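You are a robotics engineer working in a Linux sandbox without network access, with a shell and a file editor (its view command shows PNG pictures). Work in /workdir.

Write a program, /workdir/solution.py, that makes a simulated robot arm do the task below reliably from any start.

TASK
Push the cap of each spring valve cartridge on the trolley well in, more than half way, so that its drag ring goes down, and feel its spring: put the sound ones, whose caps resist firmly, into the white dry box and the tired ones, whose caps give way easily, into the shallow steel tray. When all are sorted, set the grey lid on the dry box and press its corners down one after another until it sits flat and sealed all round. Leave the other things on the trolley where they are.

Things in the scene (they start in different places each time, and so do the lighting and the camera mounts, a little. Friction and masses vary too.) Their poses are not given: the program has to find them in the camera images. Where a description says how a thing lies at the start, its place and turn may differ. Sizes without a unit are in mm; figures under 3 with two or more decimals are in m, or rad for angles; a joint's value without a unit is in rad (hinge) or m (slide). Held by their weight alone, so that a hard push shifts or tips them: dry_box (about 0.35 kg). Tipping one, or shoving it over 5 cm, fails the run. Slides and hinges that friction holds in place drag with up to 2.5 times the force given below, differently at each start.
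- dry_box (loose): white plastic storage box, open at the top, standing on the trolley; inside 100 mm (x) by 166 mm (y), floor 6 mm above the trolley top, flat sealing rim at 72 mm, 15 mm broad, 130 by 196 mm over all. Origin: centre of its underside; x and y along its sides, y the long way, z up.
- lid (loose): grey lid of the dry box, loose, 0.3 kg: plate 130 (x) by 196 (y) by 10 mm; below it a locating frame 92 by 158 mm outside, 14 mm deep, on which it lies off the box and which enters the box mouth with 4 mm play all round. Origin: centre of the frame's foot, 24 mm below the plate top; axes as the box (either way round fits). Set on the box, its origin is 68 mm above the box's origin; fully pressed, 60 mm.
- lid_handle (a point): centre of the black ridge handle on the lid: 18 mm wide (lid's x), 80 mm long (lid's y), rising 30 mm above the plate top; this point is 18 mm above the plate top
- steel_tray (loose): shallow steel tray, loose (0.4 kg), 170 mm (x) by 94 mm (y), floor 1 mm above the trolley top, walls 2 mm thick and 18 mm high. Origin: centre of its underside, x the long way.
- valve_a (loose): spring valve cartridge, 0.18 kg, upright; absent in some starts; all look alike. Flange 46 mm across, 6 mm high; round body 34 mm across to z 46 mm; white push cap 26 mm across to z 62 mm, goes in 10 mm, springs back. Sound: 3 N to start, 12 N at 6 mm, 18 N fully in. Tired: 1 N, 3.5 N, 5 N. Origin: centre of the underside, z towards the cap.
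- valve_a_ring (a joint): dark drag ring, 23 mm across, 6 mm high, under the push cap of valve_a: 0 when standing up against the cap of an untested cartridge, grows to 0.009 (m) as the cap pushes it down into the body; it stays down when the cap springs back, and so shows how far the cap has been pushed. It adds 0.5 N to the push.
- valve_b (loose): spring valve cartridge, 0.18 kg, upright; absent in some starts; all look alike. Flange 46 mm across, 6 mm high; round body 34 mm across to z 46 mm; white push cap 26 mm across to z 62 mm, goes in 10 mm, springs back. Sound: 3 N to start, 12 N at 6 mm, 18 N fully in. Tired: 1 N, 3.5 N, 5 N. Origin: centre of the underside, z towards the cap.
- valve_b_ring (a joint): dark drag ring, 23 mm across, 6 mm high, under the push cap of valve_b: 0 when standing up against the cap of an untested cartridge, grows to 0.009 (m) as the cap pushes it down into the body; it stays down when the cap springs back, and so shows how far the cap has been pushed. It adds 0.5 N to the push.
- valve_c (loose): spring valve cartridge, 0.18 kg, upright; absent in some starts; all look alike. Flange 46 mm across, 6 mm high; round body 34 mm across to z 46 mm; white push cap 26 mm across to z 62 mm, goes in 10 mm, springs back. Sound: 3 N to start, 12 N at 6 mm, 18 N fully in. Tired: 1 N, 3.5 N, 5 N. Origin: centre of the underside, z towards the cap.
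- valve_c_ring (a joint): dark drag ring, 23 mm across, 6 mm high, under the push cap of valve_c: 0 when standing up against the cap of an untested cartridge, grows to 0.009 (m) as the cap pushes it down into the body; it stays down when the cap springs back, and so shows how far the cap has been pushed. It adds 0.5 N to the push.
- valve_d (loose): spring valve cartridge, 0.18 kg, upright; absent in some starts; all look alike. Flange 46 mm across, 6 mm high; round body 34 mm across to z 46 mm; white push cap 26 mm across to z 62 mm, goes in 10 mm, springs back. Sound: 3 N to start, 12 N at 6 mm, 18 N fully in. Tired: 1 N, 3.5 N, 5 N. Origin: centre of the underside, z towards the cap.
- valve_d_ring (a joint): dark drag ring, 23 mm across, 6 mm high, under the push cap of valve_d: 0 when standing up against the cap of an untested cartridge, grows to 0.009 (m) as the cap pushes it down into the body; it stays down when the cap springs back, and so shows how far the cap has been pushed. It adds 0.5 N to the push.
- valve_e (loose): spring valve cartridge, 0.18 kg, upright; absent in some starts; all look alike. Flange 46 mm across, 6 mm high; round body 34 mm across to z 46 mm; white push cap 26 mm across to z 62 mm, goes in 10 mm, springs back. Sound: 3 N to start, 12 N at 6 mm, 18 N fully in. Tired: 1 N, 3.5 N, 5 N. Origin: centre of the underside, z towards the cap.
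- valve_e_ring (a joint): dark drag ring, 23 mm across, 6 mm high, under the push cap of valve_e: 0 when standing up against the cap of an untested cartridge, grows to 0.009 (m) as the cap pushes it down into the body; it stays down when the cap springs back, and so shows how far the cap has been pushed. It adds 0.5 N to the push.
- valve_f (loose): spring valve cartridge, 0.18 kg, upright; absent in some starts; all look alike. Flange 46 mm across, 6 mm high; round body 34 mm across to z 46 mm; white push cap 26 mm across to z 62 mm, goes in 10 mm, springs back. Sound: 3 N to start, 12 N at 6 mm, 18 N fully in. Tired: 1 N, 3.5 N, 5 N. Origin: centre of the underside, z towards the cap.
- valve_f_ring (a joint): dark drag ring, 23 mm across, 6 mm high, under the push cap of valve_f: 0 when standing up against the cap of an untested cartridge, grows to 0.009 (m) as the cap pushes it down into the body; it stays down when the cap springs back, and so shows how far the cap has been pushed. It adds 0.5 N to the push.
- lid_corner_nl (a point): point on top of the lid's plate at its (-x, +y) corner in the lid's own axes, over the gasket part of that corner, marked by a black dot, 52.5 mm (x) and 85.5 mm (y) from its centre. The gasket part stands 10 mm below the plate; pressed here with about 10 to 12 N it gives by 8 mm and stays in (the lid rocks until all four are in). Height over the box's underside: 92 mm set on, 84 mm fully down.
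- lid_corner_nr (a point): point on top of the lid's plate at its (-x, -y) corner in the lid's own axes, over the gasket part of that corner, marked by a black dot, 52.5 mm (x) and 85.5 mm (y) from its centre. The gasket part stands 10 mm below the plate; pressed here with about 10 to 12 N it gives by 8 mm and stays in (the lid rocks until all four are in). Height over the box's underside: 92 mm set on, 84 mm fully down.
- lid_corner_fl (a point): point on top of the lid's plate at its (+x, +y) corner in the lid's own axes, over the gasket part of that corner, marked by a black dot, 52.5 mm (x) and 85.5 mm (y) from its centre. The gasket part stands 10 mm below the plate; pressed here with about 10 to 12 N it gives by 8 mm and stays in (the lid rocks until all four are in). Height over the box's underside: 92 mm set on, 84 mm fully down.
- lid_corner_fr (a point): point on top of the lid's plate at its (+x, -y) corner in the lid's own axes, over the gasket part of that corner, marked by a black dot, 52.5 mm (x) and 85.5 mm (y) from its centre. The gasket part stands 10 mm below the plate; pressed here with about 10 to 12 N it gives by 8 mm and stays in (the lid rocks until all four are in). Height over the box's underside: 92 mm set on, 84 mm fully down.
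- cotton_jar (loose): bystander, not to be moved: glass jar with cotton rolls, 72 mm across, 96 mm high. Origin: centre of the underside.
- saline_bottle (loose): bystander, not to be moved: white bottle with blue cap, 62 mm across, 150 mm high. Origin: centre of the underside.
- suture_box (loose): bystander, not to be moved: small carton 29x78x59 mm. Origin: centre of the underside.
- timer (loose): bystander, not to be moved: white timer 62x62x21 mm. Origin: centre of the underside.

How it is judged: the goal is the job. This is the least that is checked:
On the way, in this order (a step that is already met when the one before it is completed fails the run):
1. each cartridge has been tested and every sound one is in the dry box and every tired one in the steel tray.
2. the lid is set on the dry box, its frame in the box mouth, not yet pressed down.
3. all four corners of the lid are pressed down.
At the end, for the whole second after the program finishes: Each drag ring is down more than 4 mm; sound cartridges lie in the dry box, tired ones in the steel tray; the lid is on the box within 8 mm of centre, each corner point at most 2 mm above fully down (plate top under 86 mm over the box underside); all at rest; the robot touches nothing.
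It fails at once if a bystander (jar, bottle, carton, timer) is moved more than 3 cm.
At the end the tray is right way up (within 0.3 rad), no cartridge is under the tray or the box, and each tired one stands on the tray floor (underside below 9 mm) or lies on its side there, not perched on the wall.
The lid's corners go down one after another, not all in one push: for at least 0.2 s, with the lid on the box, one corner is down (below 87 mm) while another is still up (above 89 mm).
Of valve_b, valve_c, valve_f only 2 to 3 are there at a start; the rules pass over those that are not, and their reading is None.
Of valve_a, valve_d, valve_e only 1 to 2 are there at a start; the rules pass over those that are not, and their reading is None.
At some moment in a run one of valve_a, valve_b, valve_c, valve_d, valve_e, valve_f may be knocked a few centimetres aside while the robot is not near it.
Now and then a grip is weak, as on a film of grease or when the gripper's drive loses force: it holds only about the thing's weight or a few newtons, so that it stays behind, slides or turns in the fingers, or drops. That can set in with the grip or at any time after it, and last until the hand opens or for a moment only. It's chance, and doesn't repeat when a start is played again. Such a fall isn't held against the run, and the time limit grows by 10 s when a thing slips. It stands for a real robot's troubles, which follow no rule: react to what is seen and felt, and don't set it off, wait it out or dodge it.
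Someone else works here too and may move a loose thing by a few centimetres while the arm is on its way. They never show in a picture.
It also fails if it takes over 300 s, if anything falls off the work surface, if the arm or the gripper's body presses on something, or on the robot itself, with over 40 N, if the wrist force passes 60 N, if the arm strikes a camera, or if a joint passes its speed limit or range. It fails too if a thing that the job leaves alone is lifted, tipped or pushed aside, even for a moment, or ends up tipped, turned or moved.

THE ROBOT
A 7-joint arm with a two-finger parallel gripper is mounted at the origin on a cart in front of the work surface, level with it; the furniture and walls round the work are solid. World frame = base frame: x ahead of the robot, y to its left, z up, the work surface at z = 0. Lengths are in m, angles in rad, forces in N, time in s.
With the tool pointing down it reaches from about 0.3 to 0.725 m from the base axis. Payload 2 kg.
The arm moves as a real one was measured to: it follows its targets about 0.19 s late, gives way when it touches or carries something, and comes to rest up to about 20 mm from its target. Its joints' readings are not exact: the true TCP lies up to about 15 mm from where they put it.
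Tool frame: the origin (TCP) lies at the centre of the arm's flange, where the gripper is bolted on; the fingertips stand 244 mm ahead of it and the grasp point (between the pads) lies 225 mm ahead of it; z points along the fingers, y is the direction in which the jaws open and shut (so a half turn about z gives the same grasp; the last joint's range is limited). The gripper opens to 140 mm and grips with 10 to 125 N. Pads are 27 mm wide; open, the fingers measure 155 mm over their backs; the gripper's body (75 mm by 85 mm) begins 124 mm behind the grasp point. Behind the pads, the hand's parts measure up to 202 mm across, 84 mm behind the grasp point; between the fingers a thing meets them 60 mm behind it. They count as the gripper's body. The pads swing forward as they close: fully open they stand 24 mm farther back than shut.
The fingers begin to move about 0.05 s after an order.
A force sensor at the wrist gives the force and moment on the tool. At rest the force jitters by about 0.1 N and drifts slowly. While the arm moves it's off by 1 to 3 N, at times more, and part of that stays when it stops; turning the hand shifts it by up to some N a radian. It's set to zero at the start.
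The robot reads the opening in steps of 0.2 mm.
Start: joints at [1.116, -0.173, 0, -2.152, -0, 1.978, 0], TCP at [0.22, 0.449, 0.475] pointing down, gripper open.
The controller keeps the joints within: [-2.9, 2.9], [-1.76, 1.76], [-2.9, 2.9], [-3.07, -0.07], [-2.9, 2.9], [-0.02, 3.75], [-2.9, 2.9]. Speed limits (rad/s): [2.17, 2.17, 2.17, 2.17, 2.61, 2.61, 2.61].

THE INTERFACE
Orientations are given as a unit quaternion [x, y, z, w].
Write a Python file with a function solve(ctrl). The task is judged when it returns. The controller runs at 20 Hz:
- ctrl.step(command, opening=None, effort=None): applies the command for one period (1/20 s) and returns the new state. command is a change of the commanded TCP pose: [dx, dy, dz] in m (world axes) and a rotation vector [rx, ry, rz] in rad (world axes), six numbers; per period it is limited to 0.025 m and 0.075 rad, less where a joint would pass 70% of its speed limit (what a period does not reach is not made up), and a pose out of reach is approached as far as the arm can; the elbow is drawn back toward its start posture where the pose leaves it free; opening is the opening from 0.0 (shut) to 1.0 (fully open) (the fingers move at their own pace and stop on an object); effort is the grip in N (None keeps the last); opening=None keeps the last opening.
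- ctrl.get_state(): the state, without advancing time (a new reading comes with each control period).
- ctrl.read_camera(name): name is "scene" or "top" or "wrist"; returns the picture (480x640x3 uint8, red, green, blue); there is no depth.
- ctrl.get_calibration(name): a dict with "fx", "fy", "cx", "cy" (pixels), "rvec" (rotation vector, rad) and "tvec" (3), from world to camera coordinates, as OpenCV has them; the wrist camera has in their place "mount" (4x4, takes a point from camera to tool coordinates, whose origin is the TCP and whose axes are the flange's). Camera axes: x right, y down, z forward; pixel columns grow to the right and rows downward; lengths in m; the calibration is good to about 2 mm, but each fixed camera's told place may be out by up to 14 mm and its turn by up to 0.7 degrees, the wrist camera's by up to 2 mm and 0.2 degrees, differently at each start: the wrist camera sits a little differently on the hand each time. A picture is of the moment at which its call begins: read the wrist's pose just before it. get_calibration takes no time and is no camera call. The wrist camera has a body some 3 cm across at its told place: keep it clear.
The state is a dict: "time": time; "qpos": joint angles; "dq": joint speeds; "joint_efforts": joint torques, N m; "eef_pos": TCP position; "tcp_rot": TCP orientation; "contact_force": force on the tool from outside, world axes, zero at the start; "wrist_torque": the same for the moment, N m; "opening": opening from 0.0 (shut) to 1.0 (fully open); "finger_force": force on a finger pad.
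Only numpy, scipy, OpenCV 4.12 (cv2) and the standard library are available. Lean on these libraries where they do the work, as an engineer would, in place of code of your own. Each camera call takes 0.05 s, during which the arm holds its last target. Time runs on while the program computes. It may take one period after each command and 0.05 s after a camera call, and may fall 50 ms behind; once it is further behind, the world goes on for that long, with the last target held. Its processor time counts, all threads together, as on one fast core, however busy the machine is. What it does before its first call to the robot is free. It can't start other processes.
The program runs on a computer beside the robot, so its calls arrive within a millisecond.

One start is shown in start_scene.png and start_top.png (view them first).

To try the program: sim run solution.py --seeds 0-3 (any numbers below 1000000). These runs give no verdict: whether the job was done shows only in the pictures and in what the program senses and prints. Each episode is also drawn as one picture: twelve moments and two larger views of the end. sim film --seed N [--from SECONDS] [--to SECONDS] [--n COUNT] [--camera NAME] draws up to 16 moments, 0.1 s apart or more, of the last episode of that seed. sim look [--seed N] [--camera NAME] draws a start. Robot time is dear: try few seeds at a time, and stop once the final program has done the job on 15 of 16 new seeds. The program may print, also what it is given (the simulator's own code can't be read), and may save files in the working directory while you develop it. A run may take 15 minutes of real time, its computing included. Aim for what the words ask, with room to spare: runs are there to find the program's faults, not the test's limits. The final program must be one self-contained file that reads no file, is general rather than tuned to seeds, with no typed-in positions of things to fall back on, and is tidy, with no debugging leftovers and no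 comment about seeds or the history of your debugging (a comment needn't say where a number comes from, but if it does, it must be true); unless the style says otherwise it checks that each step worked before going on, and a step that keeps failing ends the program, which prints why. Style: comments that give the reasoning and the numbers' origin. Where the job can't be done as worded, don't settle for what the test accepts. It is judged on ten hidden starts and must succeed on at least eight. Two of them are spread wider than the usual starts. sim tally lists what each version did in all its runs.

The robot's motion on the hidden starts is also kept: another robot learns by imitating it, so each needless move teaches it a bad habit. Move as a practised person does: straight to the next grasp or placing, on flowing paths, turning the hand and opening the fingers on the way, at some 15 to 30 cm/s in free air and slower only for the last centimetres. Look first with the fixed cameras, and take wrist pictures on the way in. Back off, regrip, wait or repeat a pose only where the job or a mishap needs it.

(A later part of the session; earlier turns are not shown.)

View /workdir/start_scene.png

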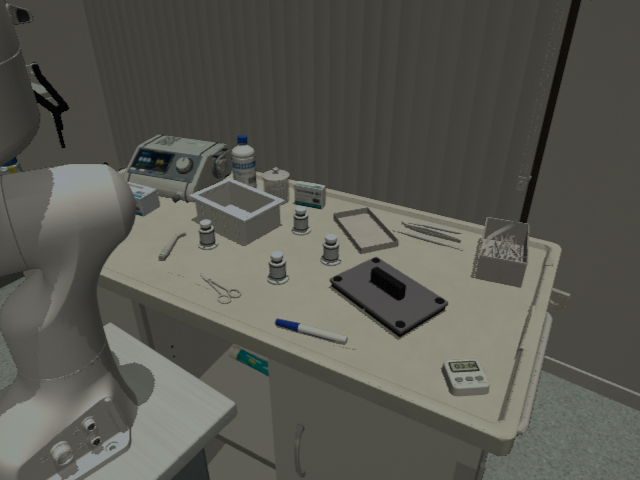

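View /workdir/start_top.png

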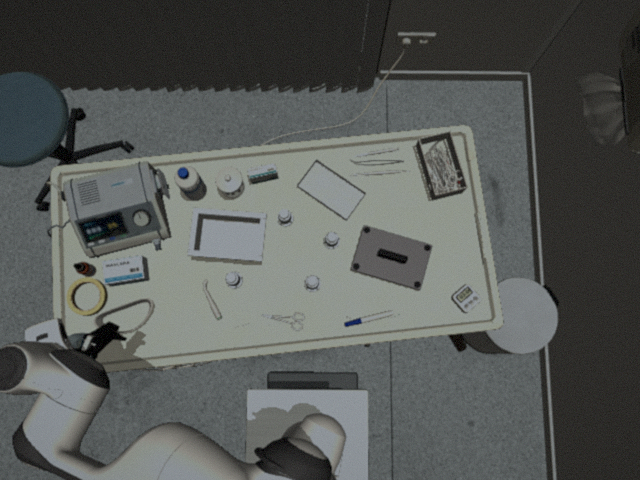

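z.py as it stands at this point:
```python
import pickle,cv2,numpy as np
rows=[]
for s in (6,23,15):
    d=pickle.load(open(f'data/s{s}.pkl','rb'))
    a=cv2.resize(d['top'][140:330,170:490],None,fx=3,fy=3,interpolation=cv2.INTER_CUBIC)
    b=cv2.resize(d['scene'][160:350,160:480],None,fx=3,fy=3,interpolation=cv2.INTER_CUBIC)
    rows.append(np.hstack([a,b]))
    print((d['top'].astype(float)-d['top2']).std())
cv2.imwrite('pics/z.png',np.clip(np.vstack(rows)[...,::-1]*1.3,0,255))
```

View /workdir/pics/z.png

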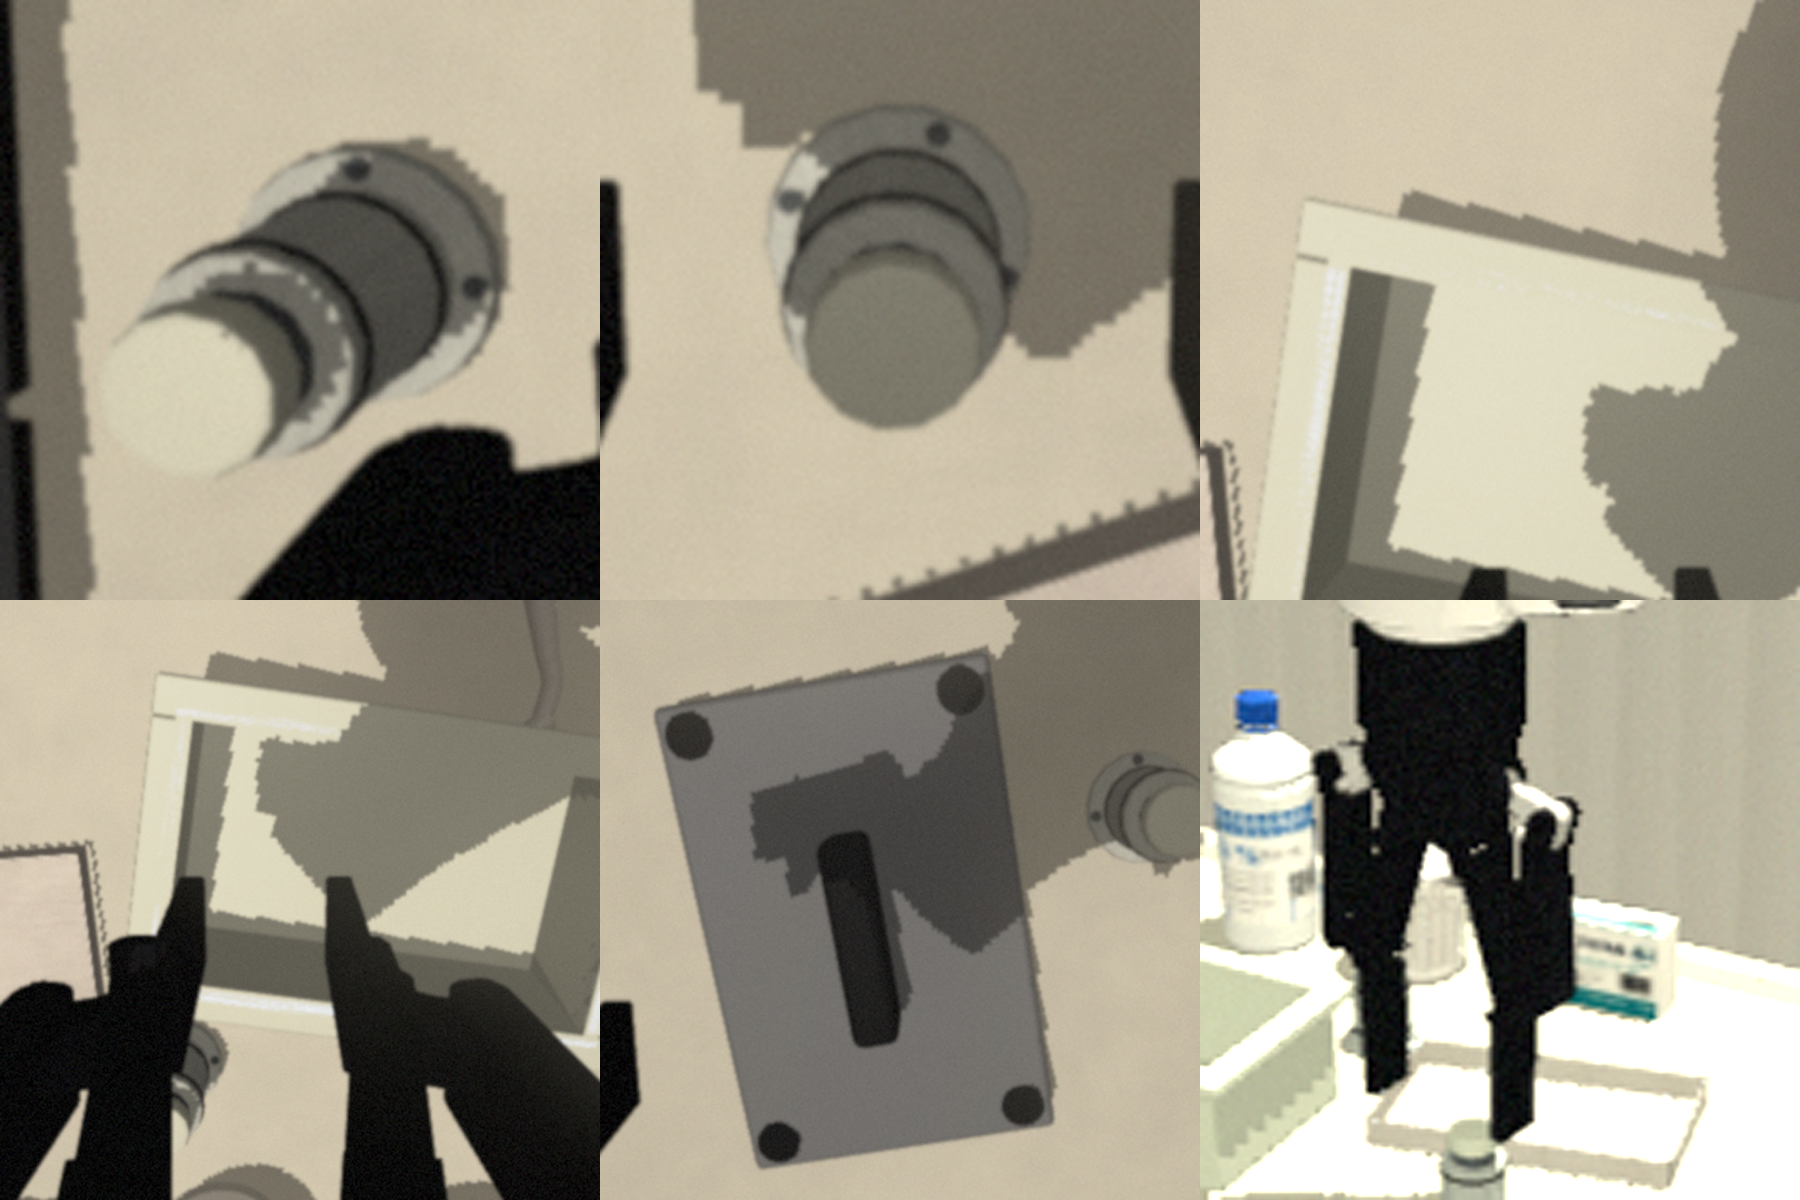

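```bash
cd /workdir; mkdir -p src; cat > src/a_vision.py <<'E'
import cv2
import numpy as np
from scipy import ndimage
from scipy.signal.windows import tukey
from scipy.spatial.transform import Rotation

cv2.setNumThreads(1)
MM = 1e-3


class Failure(Exception):
    """A step that cannot be made to work; the message says why."""


def rot_z(angle):
    c, s = np.cos(angle), np.sin(angle)
    return np.array([[c, -s, 0], [s, c, 0], [0, 0, 1]])


def wrap(angle, period=2 * np.pi):
    return (angle + period / 2) % period - period / 2


# ------------------------------------------------------------------ shapes
# A shape is a few convex prisms (polygon, bottom, top, albedo), in mm. Sizes
# are the task's; albedos and small details were read off the pictures.

def block(x0, x1, y0, y1, z0, z1, albedo):
    return np.array([[x0, y0], [x1, y0], [x1, y1], [x0, y1]], float), z0, z1, albedo


def disc(radius, z0, z1, albedo, at=(0, 0), sides=24):
    a = np.arange(sides) * 2 * np.pi / sides
    # Corners a little outside the circle, so that the mean radius is right.
    r = radius * (1 + (np.pi / sides) ** 2 / 3)
    return r * np.c_[np.cos(a), np.sin(a)] + at, z0, z1, albedo


def frame(x, y, breadth, z0, z1, albedo):
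    """Four walls round a hole that reaches to +-x and +-y."""
    X, Y = x + breadth, y + breadth
    return [block(x, X, -Y, Y, z0, z1, albedo), block(-X, -x, -Y, Y, z0, z1, albedo),
            block(-x, x, y, Y, z0, z1, albedo), block(-x, x, -Y, -y, z0, z1, albedo)]


class Shape:
    """Prisms as face planes (for ray casting) and as points along their edges."""

    def __init__(self, prisms, spacing=12):
        planes, albedos, self.starts, points, tangents, self.hulls = [], [], [], [], [], []
        for polygon, z0, z1, albedo in prisms:
            self.starts.append(len(planes))
            planes += [(0, 0, 1, z1), (0, 0, -1, -z0)]
            for a, b in zip(polygon, np.roll(polygon, -1, 0)):
                normal = np.array([b[1] - a[1], a[0] - b[0]]) / np.linalg.norm(b - a)
                planes.append((*normal, 0, normal @ a))
                edges = [((*a, z1), (*b, z1))]
                if z1 - z0 > 1:
                    edges.append(((*a, z0), (*b, z0)))
                if z1 - z0 > 8:
                    edges.append(((*a, z0), (*a, z1)))
                for p, q in np.array(edges):
                    length = np.linalg.norm(q - p)
                    n = max(1, round(length / spacing))
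                    points += [p + (q - p) * (i + 0.5) / n for i in range(n)]
                    tangents += [(q - p) / length] * n
            albedos += [albedo] * (len(polygon) + 2)
            self.hulls.append(MM * np.array([(*p, z) for p in polygon for z in (z0, z1)]))
        planes = np.array(planes, np.float32)
        self.normals, self.offsets = planes[:, :3], planes[:, 3] * np.float32(MM)
        self.albedos = np.array(albedos)
        self.points, self.tangents = np.array(points) * MM, np.array(tangents)
        self.corners = np.vstack(self.hulls)
        self.half = np.abs(self.corners[:, :2]).max(0)
        self.round = len(prisms[0][0]) > 4

    def cast(self, origin, rays):
        """Where each ray first meets the shape (inf for a miss), and on which face."""
        slope = self.normals @ rays.T.astype(np.float32)
        reach = (self.offsets - self.normals @ origin.astype(np.float32))[:, None] / (slope + 1e-9)
        entries = np.where(slope < 0, reach, -np.inf)
        exits = np.where(slope < 0, np.inf, reach)
        first, face = np.full(len(rays), np.inf), np.zeros(len(rays), int)
        for a, b in zip(self.starts, self.starts[1:] + [len(slope)]):
            enter = entries[a:b].max(0)
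            hit = (enter < exits[a:b].min(0)) & (enter < first)
            first[hit], face[hit] = enter[hit], a + entries[a:b, hit].argmax(0)
        return first, face


CORNERS = np.array([[1, 1], [1, -1], [-1, -1], [-1, 1]]) * [52.5, 85.5]
VALVE = Shape([disc(23, 0, 6, 0.85), disc(17, 6, 46, 0.85), disc(11.5, 46, 52, 0.3, sides=12),
               disc(13, 52, 62, 1.1)])
BOX = Shape([block(-50, 50, -83, 83, 0, 6, 1.15)] + frame(50, 83, 4, 0, 67, 1.15)
            + frame(50, 83, 15, 67, 72, 1.15))
TRAY = Shape([block(-83, 83, -45, 45, 0, 1, 1.0)] + frame(83, 45, 2, 0, 18, 0.9))
LID = Shape([block(-65, 65, -98, 98, 14, 24, 0.5), block(-9, 9, -40, 40, 24, 54, 0.12)]
            + [disc(8.5, 24, 24.3, 0.15, at=c, sides=10) for c in CORNERS])
BYSTANDERS = {
    'jar': Shape([disc(36, 0, 82, 1.0), disc(7, 82, 96, 1.0, sides=8)], 20),
    'bottle': Shape([disc(31, 0, 112, 1.1), disc(13, 112, 150, 0.35, sides=12)], 20),
    'carton': Shape([block(-14.5, 14.5, -39, 39, 0, 59, 1.15)], 8),
    'timer': Shape([block(-31, 31, -31, 31, 0, 21, 1.15)], 8),
}


class Thing:
    """A shape at a pose."""

    def __init__(self, shape, pos, rot=np.eye(3)):
        self.shape, self.pos, self.rot = shape, np.array(pos, float), rot

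    def copy(self):
        return Thing(self.shape, self.pos, self.rot)

    def to_world(self, points):
        return points @ self.rot.T + self.pos

    def to_own(self, points):
        return (points - self.pos) @ self.rot

    @property
    def yaw(self):
        return np.arctan2(self.rot[1, 0], self.rot[0, 0])

    @property
    def top(self):
        return self.to_world(self.shape.corners)[:, 2].max()

    @property
    def lying(self):
        return self.rot[2, 2] < 0.7

    def distance(self, xy):
        """Distance in plan from points to the thing's footprint, negative inside."""
        xy = np.asarray(xy)[..., :2] - self.pos[:2]
        if self.shape.round and not self.lying:
            return np.linalg.norm(xy, axis=-1) - self.shape.half[0]
        if self.lying:
            axis = self.rot[:2, 2] / np.linalg.norm(self.rot[:2, 2])
            own = np.stack([xy @ axis - 31 * MM, xy @ [-axis[1], axis[0]]], -1)
            out = np.abs(own) - np.array([31, 23]) * MM
        else:
            out = np.abs(xy @ rot_z(self.yaw)[:2, :2]) - self.shape.half
        return np.linalg.norm(np.maximum(out, 0), axis=-1) + np.minimum(out.max(-1), 0)


# ------------------------------------------------------------------ vision
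# Colours and lighting change from start to start, but faces that look up are
# always brighter than upright ones. So a shape predicts a set of edges, each
# with a bright side, and things are found by matching those to the picture.

class View:
    """One picture and the camera that took it (rot: camera axes in the world)."""

    def __init__(self, image, calibration, rot, pos):
        self.rot, self.pos = rot, pos
        self.focal = np.array([calibration['fx'], calibration['fy']])
        self.centre = np.array([calibration['cx'], calibration['cy']])
        # In the logarithm an edge has about the same strength in light and in shadow.
        self.log = cv2.log(cv2.cvtColor(image.astype(np.float32), cv2.COLOR_RGB2GRAY) + 12)
        self.free = np.ones(image.shape[:2], np.uint8)
        self.gradients, self.directions = {}, {}

    def project(self, points):
        p = (points - self.pos) @ self.rot
        return p[..., :2] / p[..., 2:] * self.focal + self.centre

    def rays(self, pixels):
        """World directions, scaled so that distance along them is depth."""
        return np.c_[(pixels - self.centre) / self.focal, np.ones(len(pixels))] @ self.rot.T

    def pixel_size(self, point):
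        return np.linalg.norm(point - self.pos) / self.focal[0]

    def hide(self, thing, margin=5):
        """Disregard the part of the picture that a thing covers."""
        for hull in thing.shape.hulls:
            pixels = cv2.convexHull(self.project(thing.to_world(hull)).round().astype(np.int32))
            cv2.fillConvexPoly(self.free, pixels, 0)
            cv2.polylines(self.free, [pixels], True, 0, 2 * margin)

    def gradient(self, blur):
        """Brightness gradient, scaled so that a step edge reads its own height."""
        if blur not in self.gradients:
            smooth = cv2.GaussianBlur(self.log, (0, 0), blur)
            self.gradients[blur] = [cv2.Sobel(smooth, -1, *d, scale=2.5 * np.hypot(blur, 1) / 8) * self.free
                                    for d in ((1, 0), (0, 1))]
        return self.gradients[blur]

    def direction(self, blur):
        """Unit gradient, faded where the step is under 10 %, which may be noise or texture."""
        if blur not in self.directions:
            gx, gy = self.gradient(blur)
            size = cv2.sqrt(gx * gx + gy * gy + 0.1 ** 2)
            self.directions[blur] = [gx / size, gy / size]
        return self.directions[blur]


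def sample(image, u, v, method=cv2.INTER_LINEAR):
    return cv2.remap(image, np.asarray(u, np.float32), np.asarray(v, np.float32), method)


def across(field, u, v, normals):
    """A gradient field's component along the edge normals; a row of u, v per edge point."""
    normals = normals.astype(np.float32)
    return sample(field[0], u, v) * normals[:, :1] + sample(field[1], u, v) * normals[:, 1:]


def outline(thing, view, others=()):
    """The edges of a thing that a view should show: world points, picture normals
    towards the bright side, weights by expected contrast, and which are not hidden."""
    shape = thing.shape
    points = thing.to_world(shape.points)
    pixels = view.project(points)
    along = view.project(points + MM * shape.tangents @ thing.rot.T) - pixels
    normals = along[:, ::-1] * [1, -1] / (np.linalg.norm(along, axis=1, keepdims=True) + 1e-9)
    # Cast a ray 0.2 mm to either side of each edge point and compare what they meet.
    side = normals * 0.2 * MM / view.pixel_size(thing.pos)
    depth, face = shape.cast(thing.to_own(view.pos), view.rays(np.r_[pixels + side, pixels - side]) @ thing.rot)
    upward = np.maximum(shape.normals @ thing.rot[2], 0)
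    shade = np.where(np.isinf(depth), 0, np.log(shape.albedos * (0.5 + 0.5 * upward))[face]).reshape(2, -1)
    contrast = shade[0] - shade[1]
    own_depth = (points - view.pos) @ view.rot[:, 2]
    keep = (np.abs(depth.reshape(2, -1).min(0) - own_depth) < 4 * MM) & (np.abs(contrast) > 0.12)
    points, pixels, contrast, own_depth = points[keep], pixels[keep], contrast[keep], own_depth[keep]
    seen = sample(view.free, pixels[:, :1], pixels[:, 1:], cv2.INTER_NEAREST)[:, 0] > 0
    for other in others:
        if np.linalg.norm(other.pos - thing.pos) < 0.3:
            seen &= other.shape.cast(other.to_own(view.pos), view.rays(pixels) @ other.rot)[0] > own_depth
    return points, normals[keep] * np.sign(contrast)[:, None], np.minimum(np.abs(contrast), 0.5), seen


def match_map(thing, view, shifts, pitch, most=110):
    """How well the picture matches the thing moved by each of the plan shifts (0 to 1)."""
    points, normals, weights, _ = outline(thing, view)
    pick = np.linspace(0, len(points) - 1, min(most, len(points))).astype(int)
    p = ((points[pick] - view.pos) @ view.rot).astype(np.float32)
    d = (shifts @ view.rot[:2]).astype(np.float32)
    (fx, fy), (cx, cy) = view.focal.tolist(), view.centre.tolist()
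    z = p[:, 2:] + d[:, 2]
    u, v = (p[:, :1] + d[:, 0]) / z * fx + cx, (p[:, 1:2] + d[:, 1]) / z * fy + cy
    blur = float(np.clip(round(0.5 * pitch / view.pixel_size(thing.pos)), 0.8, 3))
    weights = weights[pick].astype(np.float32)
    return weights @ across(view.direction(blur), u, v, normals[pick]) / weights.sum()


def search(thing, view, span, pitch, turns=(0,), count=1):
    """The best matching poses within +-span of the thing's, best first, as (match, thing)."""
    steps = np.arange(-round(span / pitch), round(span / pitch) + 1) * pitch
    shifts = np.stack(np.meshgrid(steps, steps), -1).reshape(-1, 2)
    turned = [Thing(thing.shape, thing.pos, rot_z(a) @ thing.rot) for a in turns]
    maps = np.array([match_map(t, view, shifts, pitch) for t in turned])
    best = maps.max(0).reshape(len(steps), -1)
    peaks = np.flatnonzero(best == ndimage.maximum_filter(best, 2 * round(0.015 / pitch) + 1))
    peaks = peaks[np.argsort(-best.flat[peaks])[:count]]
    return [(best.flat[i], Thing(thing.shape, thing.pos + [*shifts[i], 0], turned[maps[:, i].argmax()].rot))
            for i in peaks]


def edge_equations(thing, view, edges, reach):
    """Look up to `reach` pixels across each predicted edge for the real one. Returns the
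    weighted linear equations for a small shift and turn of the thing that meets them."""
    points, normals, weights = edges
    pixels = view.project(points)
    offsets = np.arange(-reach - 1, reach + 1.25, 0.5)
    profile = across(view.gradient(0.8), pixels[:, :1] + normals[:, :1] * offsets,
                     pixels[:, 1:] + normals[:, 1:] * offsets, normals)
    left, mid, right = profile[:, :-2], profile[:, 1:-1], profile[:, 2:]
    # Strength counts only up to a point: a shadow's edge is often the stronger one.
    merit = ((mid > left) & (mid >= right) & (mid > 0.04)) * np.minimum(mid, 0.2)
    merit = merit * np.exp(-0.5 * (offsets[1:-1] / reach) ** 2)
    at = np.arange(len(points)), merit.argmax(1)
    miss = offsets[1:-1][at[1]] + 0.25 * (right[at] - left[at]) / np.maximum(2 * mid[at] - left[at] - right[at], 1e-6)
    miss = np.where(merit[at] > 0, miss, 0)
    trust = np.sqrt(weights / 0.5 * merit[at] / 0.2) / (1 + (miss / (0.5 * reach)) ** 2)
    p = (points - view.pos) @ view.rot
    scaled = normals * view.focal / p[:, 2:]
    push = np.c_[scaled, -(scaled * p[:, :2]).sum(1) / p[:, 2]] @ view.rot.T
    return np.c_[push, np.cross(points - thing.pos, push)] * trust[:, None], miss * trust


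def refine(thing, view, others=(), height=0.0, tilt=0.0, reaches=(4, 3, 2, 1.5, 1.5)):
    """Gauss-Newton fit of a pose to the edges. `height` and `tilt` say how far those may be
    off. Returns the fitted thing, its match (0 to 1) and the share of it that is in sight."""
    fit = thing.copy()
    spin = 1e-6 if thing.shape.round and not thing.lying else 0.2
    prior = 1 / np.array([0.02, 0.02, height + 1e-6, tilt + 1e-6, tilt + 1e-6, spin])
    total = np.zeros(6)
    for i, reach in enumerate(reaches):
        if i % 3 == 0:
            points, normals, weights, seen = outline(fit, view, others)
            if seen.sum() < 12:
                return fit, 0.0, 0.0
            share = weights[seen].sum() / weights.sum()
            own, normals, weights = fit.to_own(points[seen]), normals[seen], weights[seen]
        rows, misses = edge_equations(fit, view, (fit.to_world(own), normals, weights), reach)
        step = np.linalg.solve(rows.T @ rows + np.diag(prior ** 2), rows.T @ misses - prior ** 2 * total)
        total += step
        fit.pos, fit.rot = fit.pos + step[:3], Rotation.from_rotvec(step[3:]).as_matrix() @ fit.rot
    pixels = view.project(fit.to_world(own))
    match = weights @ across(view.direction(0.8), pixels[:, :1], pixels[:, 1:], normals)[:, 0] / weights.sum()
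    return fit, float(match), share
E
cat > dv.py <<'E'
import pickle,time,sys
exec(open('src/a_vision.py').read())
def fixed(img,c):
    r=Rotation.from_rotvec(c['rvec']).as_matrix().T; v=View(img,c,r,-r@c['tvec']); v.img=img; return v
def wrist(img,s,c):
    r=Rotation.from_quat(s['tcp_rot']).as_matrix(); v=View(img,c,r@c['mount'][:3,:3],s['eef_pos']+r@c['mount'][:3,3]); v.img=img; return v
def draw(v,things,k=2,gain=1.3):
    im=np.clip(cv2.resize(v.img,None,fx=k,fy=k,interpolation=cv2.INTER_CUBIC)*gain,0,255).astype('u1')
    for t in things:
        P,N,w,seen=outline(t,v)
        for p,n,s in zip((v.project(P)+.5)*k-.5,N,seen):
            cv2.circle(im,tuple((p*16).astype(int)),16,(255,0,0) if s else (0,0,255),-1,cv2.LINE_AA,4)
    return im
def save(name,ims,cols):
    ims=list(ims)
    while len(ims)%cols: ims.append(ims[0]*0)
    cv2.imwrite('pics/'+name+'.png',np.vstack([np.hstack(ims[i:i+cols]) for i in range(0,len(ims),cols)])[...,::-1])
np.set_printoptions(precision=1,suppress=True,linewidth=200)
E
cat > t1.py <<'E'
exec(open('dv.py').read())
def sweep(shape,v,pitch,turns,count):
    out=[]
    for x in (0.42,0.64):
        for y in (-0.33,-0.11,0.11,0.33):
            out+=search(Thing(shape,[x,y,0]),v,0.11,pitch,turns,count)
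    return sorted(out,key=lambda a:-a[0])
for s in range(24):
    d=pickle.load(open(f'data/s{s}.pkl','rb'))
    for cam in('top','scene'):
        v=fixed(d[cam],d['cal_'+cam]); txt='%d %5s '%(s,cam); ths=[]
        for nm,sh in(('L',LID),('B',BOX),('T',TRAY)):
            t=time.time(); c=sweep(sh,v,0.006,np.arange(0,np.pi,np.pi/36),2)[:5]
            c=sorted([refine(a[1],v) for a in c],key=lambda a:-a[1]); ths.append(c[0][0])
            o=[a[1] for a in c if np.linalg.norm(a[0].pos-c[0][0].pos)>0.01]
            txt+='%s %s %.2f/%.2f %.1fs | '%(nm,(c[0][0].pos[:2]*1e3).round(),c[0][1],o[0] if o else 0,time.time()-t)
        c=sweep(VALVE,v,0.003,(0,),5)[:12]; c=sorted([refine(a[1],v,reaches=(2,1.5)) for a in c],key=lambda a:-a[1])
        u=[]
        for a in c:
            if all(np.linalg.norm(a[0].pos-b[0].pos)>.03 for b in u):u.append(a)
        print(txt,' '.join('%.2f'%a[1] for a in u[:8]))
        if s==6: cv2.imwrite(f'pics/z_{cam}.png',draw(v,ths+[a[0] for a in u[:5]],5)[650:1750,800:2600,::-1])
E
OMP_NUM_THREADS=1 python3 t1.py
```

View /workdir/pics/z_scene.png

```text
0   top L [ 520. -236.] 0.54/0.28 1.3s | B [489. 247.] 0.45/0.41 1.5s | T [598.  61.] 0.62/0.47 1.2s |  0.32 0.32 0.31 0.28 0.28 0.26 0.22 0.21
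0 scene L [ 531. -260.] 0.76/0.40 1.2s | B [505. 228.] 0.70/0.39 1.5s | T [616.  40.] 0.84/0.47 1.2s |  0.60 0.54 0.42 0.30 0.25 0.25 0.24 0.24
1   top L [513. 177.] 0.55/0.27 1.6s | B [ 611. -220.] 0.58/0.48 1.3s | T [687.  27.] 0.59/0.39 1.4s |  0.33 0.32 0.28 0.28 0.27 0.26 0.26 0.21
1 scene L [514. 180.] 0.51/0.37 1.4s | B [ 610. -223.] 0.63/0.43 1.5s | T [690.  28.] 0.79/0.51 1.1s |  0.57 0.54 0.53 0.49 0.30 0.29 0.27 0.27
2   top L [ 567. -313.] 0.63/0.26 1.5s | B [530. 236.] 0.48/0.35 1.3s | T [624. -56.] 0.54/0.36 1.1s |  0.35 0.33 0.30 0.29 0.28 0.28 0.24 0.24
2 scene L [ 557. -295.] 0.75/0.42 1.3s | B [519. 244.] 0.85/0.42 1.5s | T [618. -41.] 0.86/0.54 1.5s |  0.70 0.68 0.61 0.58 0.56 0.31 0.31 0.29
3   top L [528. 254.] 0.64/0.33 1.4s | B [584.  26.] 0.59/0.45 1.5s | T [ 739. -396.] 0.37/0.30 1.2s |  0.34 0.31 0.31 0.29 0.29 0.27 0.26 0.23
3 scene L [504. 250.] 0.49/0.38 1.6s | B [563.  31.] 0.63/0.40 1.5s | T [ 551. -283.] 0.57/0.43 1.3s |  0.54 0.51 0.50 0.44 0.26 0.25 0.25 0.24
4   top L [628.  35.] 0.69/0.29 1.2s | B [ 452. -162.] 0.60/0.40 1.6s | T [ 596. -421.] 0.32/0.31 1.3s |  0.35 0.30 0.30 0.27 0.24 0.23 0.22 0.21
4 scene L [623.  34.] 0.58/0.39 1.3s | B [ 454. -162.] 0.95/0.43 1.6s | T [470. 217.] 0.83/0.43 1.3s |  0.68 0.50 0.31 0.29 0.26 0.24 0.23 0.23
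5   top L [535. 208.] 0.55/0.32 1.5s | B [626. -17.] 0.75/0.59 1.6s | T [ 568. -268.] 0.61/0.30 1.2s |  0.30 0.28 0.28 0.27 0.27 0.24 0.23 0.23
5 scene L [535. 209.] 0.66/0.39 1.4s | B [633. -13.] 0.79/0.41 1.6s | T [ 579. -269.] 0.91/0.48 1.6s |  0.61 0.59 0.56 0.29 0.28 0.27 0.24 0.22
6   top L [623.  21.] 0.76/0.32 1.6s | B [ 572. -351.] 0.45/0.32 1.7s | T [539. 275.] 0.68/0.45 1.2s |  0.34 0.30 0.29 0.28 0.28 0.28 0.27 0.24
6 scene L [633.  43.] 0.58/0.41 1.3s | B [ 586. -331.] 0.68/0.34 1.4s | T [555. 304.] 0.88/0.52 1.2s |  0.63 0.62 0.60 0.58 0.55 0.27 0.27 0.25
7   top L [ 553. -303.] 0.77/0.27 1.4s | B [648. -43.] 0.78/0.59 1.4s | T [548. 193.] 0.47/0.27 1.5s |  0.31 0.29 0.27 0.27 0.26 0.25 0.24 0.23
7 scene L [ 565. -299.] 0.72/0.38 1.2s | B [662. -38.] 0.84/0.42 1.7s | T [559. 199.] 0.75/0.47 1.1s |  0.64 0.62 0.56 0.56 0.44 0.25 0.24 0.24
8   top L [512. 277.] 0.77/0.27 1.2s | B [ 561. -264.] 0.45/0.33 1.3s | T [650. -13.] 0.52/0.29 1.2s |  0.35 0.32 0.30 0.28 0.27 0.26 0.25 0.25
8 scene L [500. 271.] 0.55/0.34 1.1s | B [ 540. -268.] 0.78/0.41 1.3s | T [631. -16.] 0.79/0.43 1.0s |  0.67 0.65 0.57 0.55 0.44 0.30 0.29 0.26
9   top L [564. 227.] 0.68/0.27 1.2s | B [ 594. -335.] 0.45/0.35 1.3s | T [689. -48.] 0.64/0.39 1.1s |  0.35 0.29 0.28 0.27 0.27 0.27 0.26 0.25
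9 scene L [546. 234.] 0.44/0.36 1.3s | B [ 580. -333.] 0.72/0.48 1.9s | T [683. -36.] 0.86/0.49 1.7s |  0.65 0.63 0.60 0.58 0.54 0.37 0.27 0.26
10   top L [530. 256.] 0.54/0.24 1.1s | B [ 582. -304.] 0.56/0.40 1.4s | T [639.   9.] 0.44/0.41 1.0s |  0.32 0.30 0.30 0.25 0.24 0.24 0.23 0.23
10 scene L [543. 262.] 0.52/0.32 1.6s | B [ 601. -306.] 0.75/0.40 1.5s | T [662.  44.] 0.84/0.50 1.1s |  0.64 0.61 0.51 0.26 0.24 0.24 0.22 0.22
11   top L [503. 269.] 0.70/0.31 1.7s | B [ 533. -323.] 0.45/0.40 2.6s | T [678.  40.] 0.73/0.50 1.4s |  0.32 0.32 0.30 0.29 0.28 0.27 0.26 0.26
11 scene L [493. 246.] 0.48/0.39 2.0s | B [ 533. -337.] 0.92/0.45 1.9s | T [676.  25.] 0.82/0.52 1.1s |  0.73 0.66 0.63 0.59 0.34 0.26 0.24 0.24
12   top L [ 521. -216.] 0.67/0.27 1.3s | B [604. -18.] 0.72/0.51 1.4s | T [470. 270.] 0.33/0.29 1.1s |  0.37 0.31 0.29 0.28 0.28 0.27 0.25 0.22
12 scene L [ 516. -223.] 0.70/0.41 1.2s | B [600. -25.] 0.46/0.35 1.3s | T [457. 256.] 0.55/0.42 1.1s |  0.45 0.44 0.40 0.31 0.29 0.29 0.25 0.25
13   top L [548. 233.] 0.70/0.29 1.1s | B [ 577. -339.] 0.49/0.37 1.3s | T [688. -66.] 0.50/0.31 1.1s |  0.31 0.31 0.29 0.29 0.27 0.27 0.26 0.25
13 scene L [526. 218.] 0.51/0.28 1.2s | B [ 563. -345.] 0.74/0.40 1.4s | T [675. -71.] 0.78/0.42 1.2s |  0.71 0.65 0.64 0.64 0.36 0.32 0.29 0.28
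14   top L [ 532. -258.] 0.67/0.35 1.4s | B [545. 193.] 0.53/0.38 1.5s | T [638. -68.] 0.52/0.48 1.1s |  0.35 0.32 0.31 0.29 0.29 0.29 0.26 0.25
14 scene L [ 526. -264.] 0.54/0.29 1.3s | B [554. 200.] 0.76/0.37 1.4s | T [644. -67.] 0.86/0.43 1.2s |  0.68 0.65 0.64 0.62 0.26 0.25 0.24 0.24
15   top L [ 515. -333.] 0.81/0.27 1.4s | B [648.  14.] 0.77/0.66 1.5s | T [ 486. -384.] 0.33/0.32 1.2s |  0.33 0.31 0.29 0.28 0.27 0.26 0.25 0.22
15 scene L [ 503. -354.] 0.68/0.40 1.3s | B [646.  -5.] 0.85/0.46 1.4s | T [444. 189.] 0.89/0.40 1.0s |  0.69 0.62 0.58 0.40 0.31 0.28 0.27 0.25
16   top L [498. 220.] 0.80/0.28 1.4s | B [673. -29.] 0.54/0.43 1.5s | T [676. -20.] 0.38/0.35 1.2s |  0.34 0.33 0.31 0.29 0.28 0.28 0.26 0.26
16 scene L [502. 226.] 0.37/0.36 1.3s | B [ 519. -311.] 0.85/0.36 1.5s | T [682.  -8.] 0.90/0.53 1.1s |  0.63 0.58 0.56 0.55 0.50 0.34 0.32 0.27
17   top L [ 548. -256.] 0.57/0.30 1.4s | B [574.  60.] 0.54/0.38 1.6s | T [468. 220.] 0.31/0.26 1.2s |  0.31 0.30 0.27 0.27 0.25 0.25 0.24 0.20
17 scene L [ 566. -256.] 0.55/0.39 1.4s | B [596.  68.] 0.52/0.30 1.6s | T [486. 229.] 0.88/0.48 1.2s |  0.55 0.53 0.51 0.27 0.25 0.24 0.23 0.22
18   top L [ 545. -263.] 0.53/0.28 1.4s | B [649. -30.] 0.83/0.63 1.4s | T [485. 144.] 0.45/0.31 1.2s |  0.30 0.29 0.28 0.27 0.26 0.26 0.25 0.23
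18 scene L [ 545. -285.] 0.55/0.35 1.2s | B [654. -47.] 0.80/0.37 1.3s | T [493. 132.] 0.89/0.44 1.2s |  0.68 0.64 0.61 0.57 0.28 0.24 0.22 0.22
19   top L [ 587. -290.] 0.68/0.30 1.6s | B [647. -51.] 0.66/0.48 1.7s | T [530. 282.] 0.52/0.29 1.3s |  0.32 0.29 0.29 0.26 0.25 0.24 0.23 0.22
19 scene L [ 599. -282.] 0.54/0.36 1.4s | B [666. -41.] 0.47/0.41 1.6s | T [ 599. -255.] 0.46/0.43 1.3s |  0.44 0.43 0.42 0.39 0.37 0.30 0.25 0.25
20   top L [662.  -4.] 0.79/0.28 1.4s | B [ 530. -330.] 0.47/0.29 1.5s | T [562. 241.] 0.47/0.32 1.2s |  0.31 0.30 0.30 0.29 0.25 0.24 0.23 0.21
20 scene L [663.  -9.] 0.61/0.48 1.3s | B [ 534. -339.] 0.79/0.48 1.5s | T [568. 252.] 0.77/0.57 1.3s |  0.64 0.61 0.59 0.52 0.32 0.30 0.28 0.26
21   top L [ 547. -233.] 0.47/0.25 1.5s | B [531. 254.] 0.52/0.32 1.6s | T [646.  -7.] 0.49/0.30 1.3s |  0.35 0.33 0.30 0.29 0.27 0.27 0.24 0.23
21 scene L [ 512. -248.] 0.78/0.43 1.5s | B [498. 237.] 0.88/0.45 1.5s | T [613. -19.] 0.71/0.47 1.2s |  0.66 0.65 0.63 0.61 0.30 0.27 0.24 0.21
22   top L [636. -30.] 0.76/0.32 1.5s | B [ 518. -274.] 0.44/0.37 1.6s | T [566. 217.] 0.41/0.27 1.3s |  0.33 0.32 0.31 0.30 0.30 0.28 0.28 0.26
22 scene L [609. -32.] 0.65/0.43 1.1s | B [ 495. -270.] 0.73/0.39 1.4s | T [545. 209.] 0.84/0.42 1.3s |  0.63 0.58 0.56 0.49 0.45 0.31 0.28 0.27
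23   top L [516. 252.] 0.61/0.28 1.6s | B [580. -16.] 0.60/0.50 1.6s | T [ 556. -326.] 0.65/0.39 1.1s |  0.32 0.31 0.30 0.28 0.27 0.24 0.24 0.23
23 scene L [514. 269.] 0.51/0.33 1.4s | B [581.  -1.] 0.78/0.38 1.4s | T [ 560. -311.] 0.78/0.68 1.1s |  0.59 0.53 0.48 0.45 0.27 0.26 0.25 0.22
```

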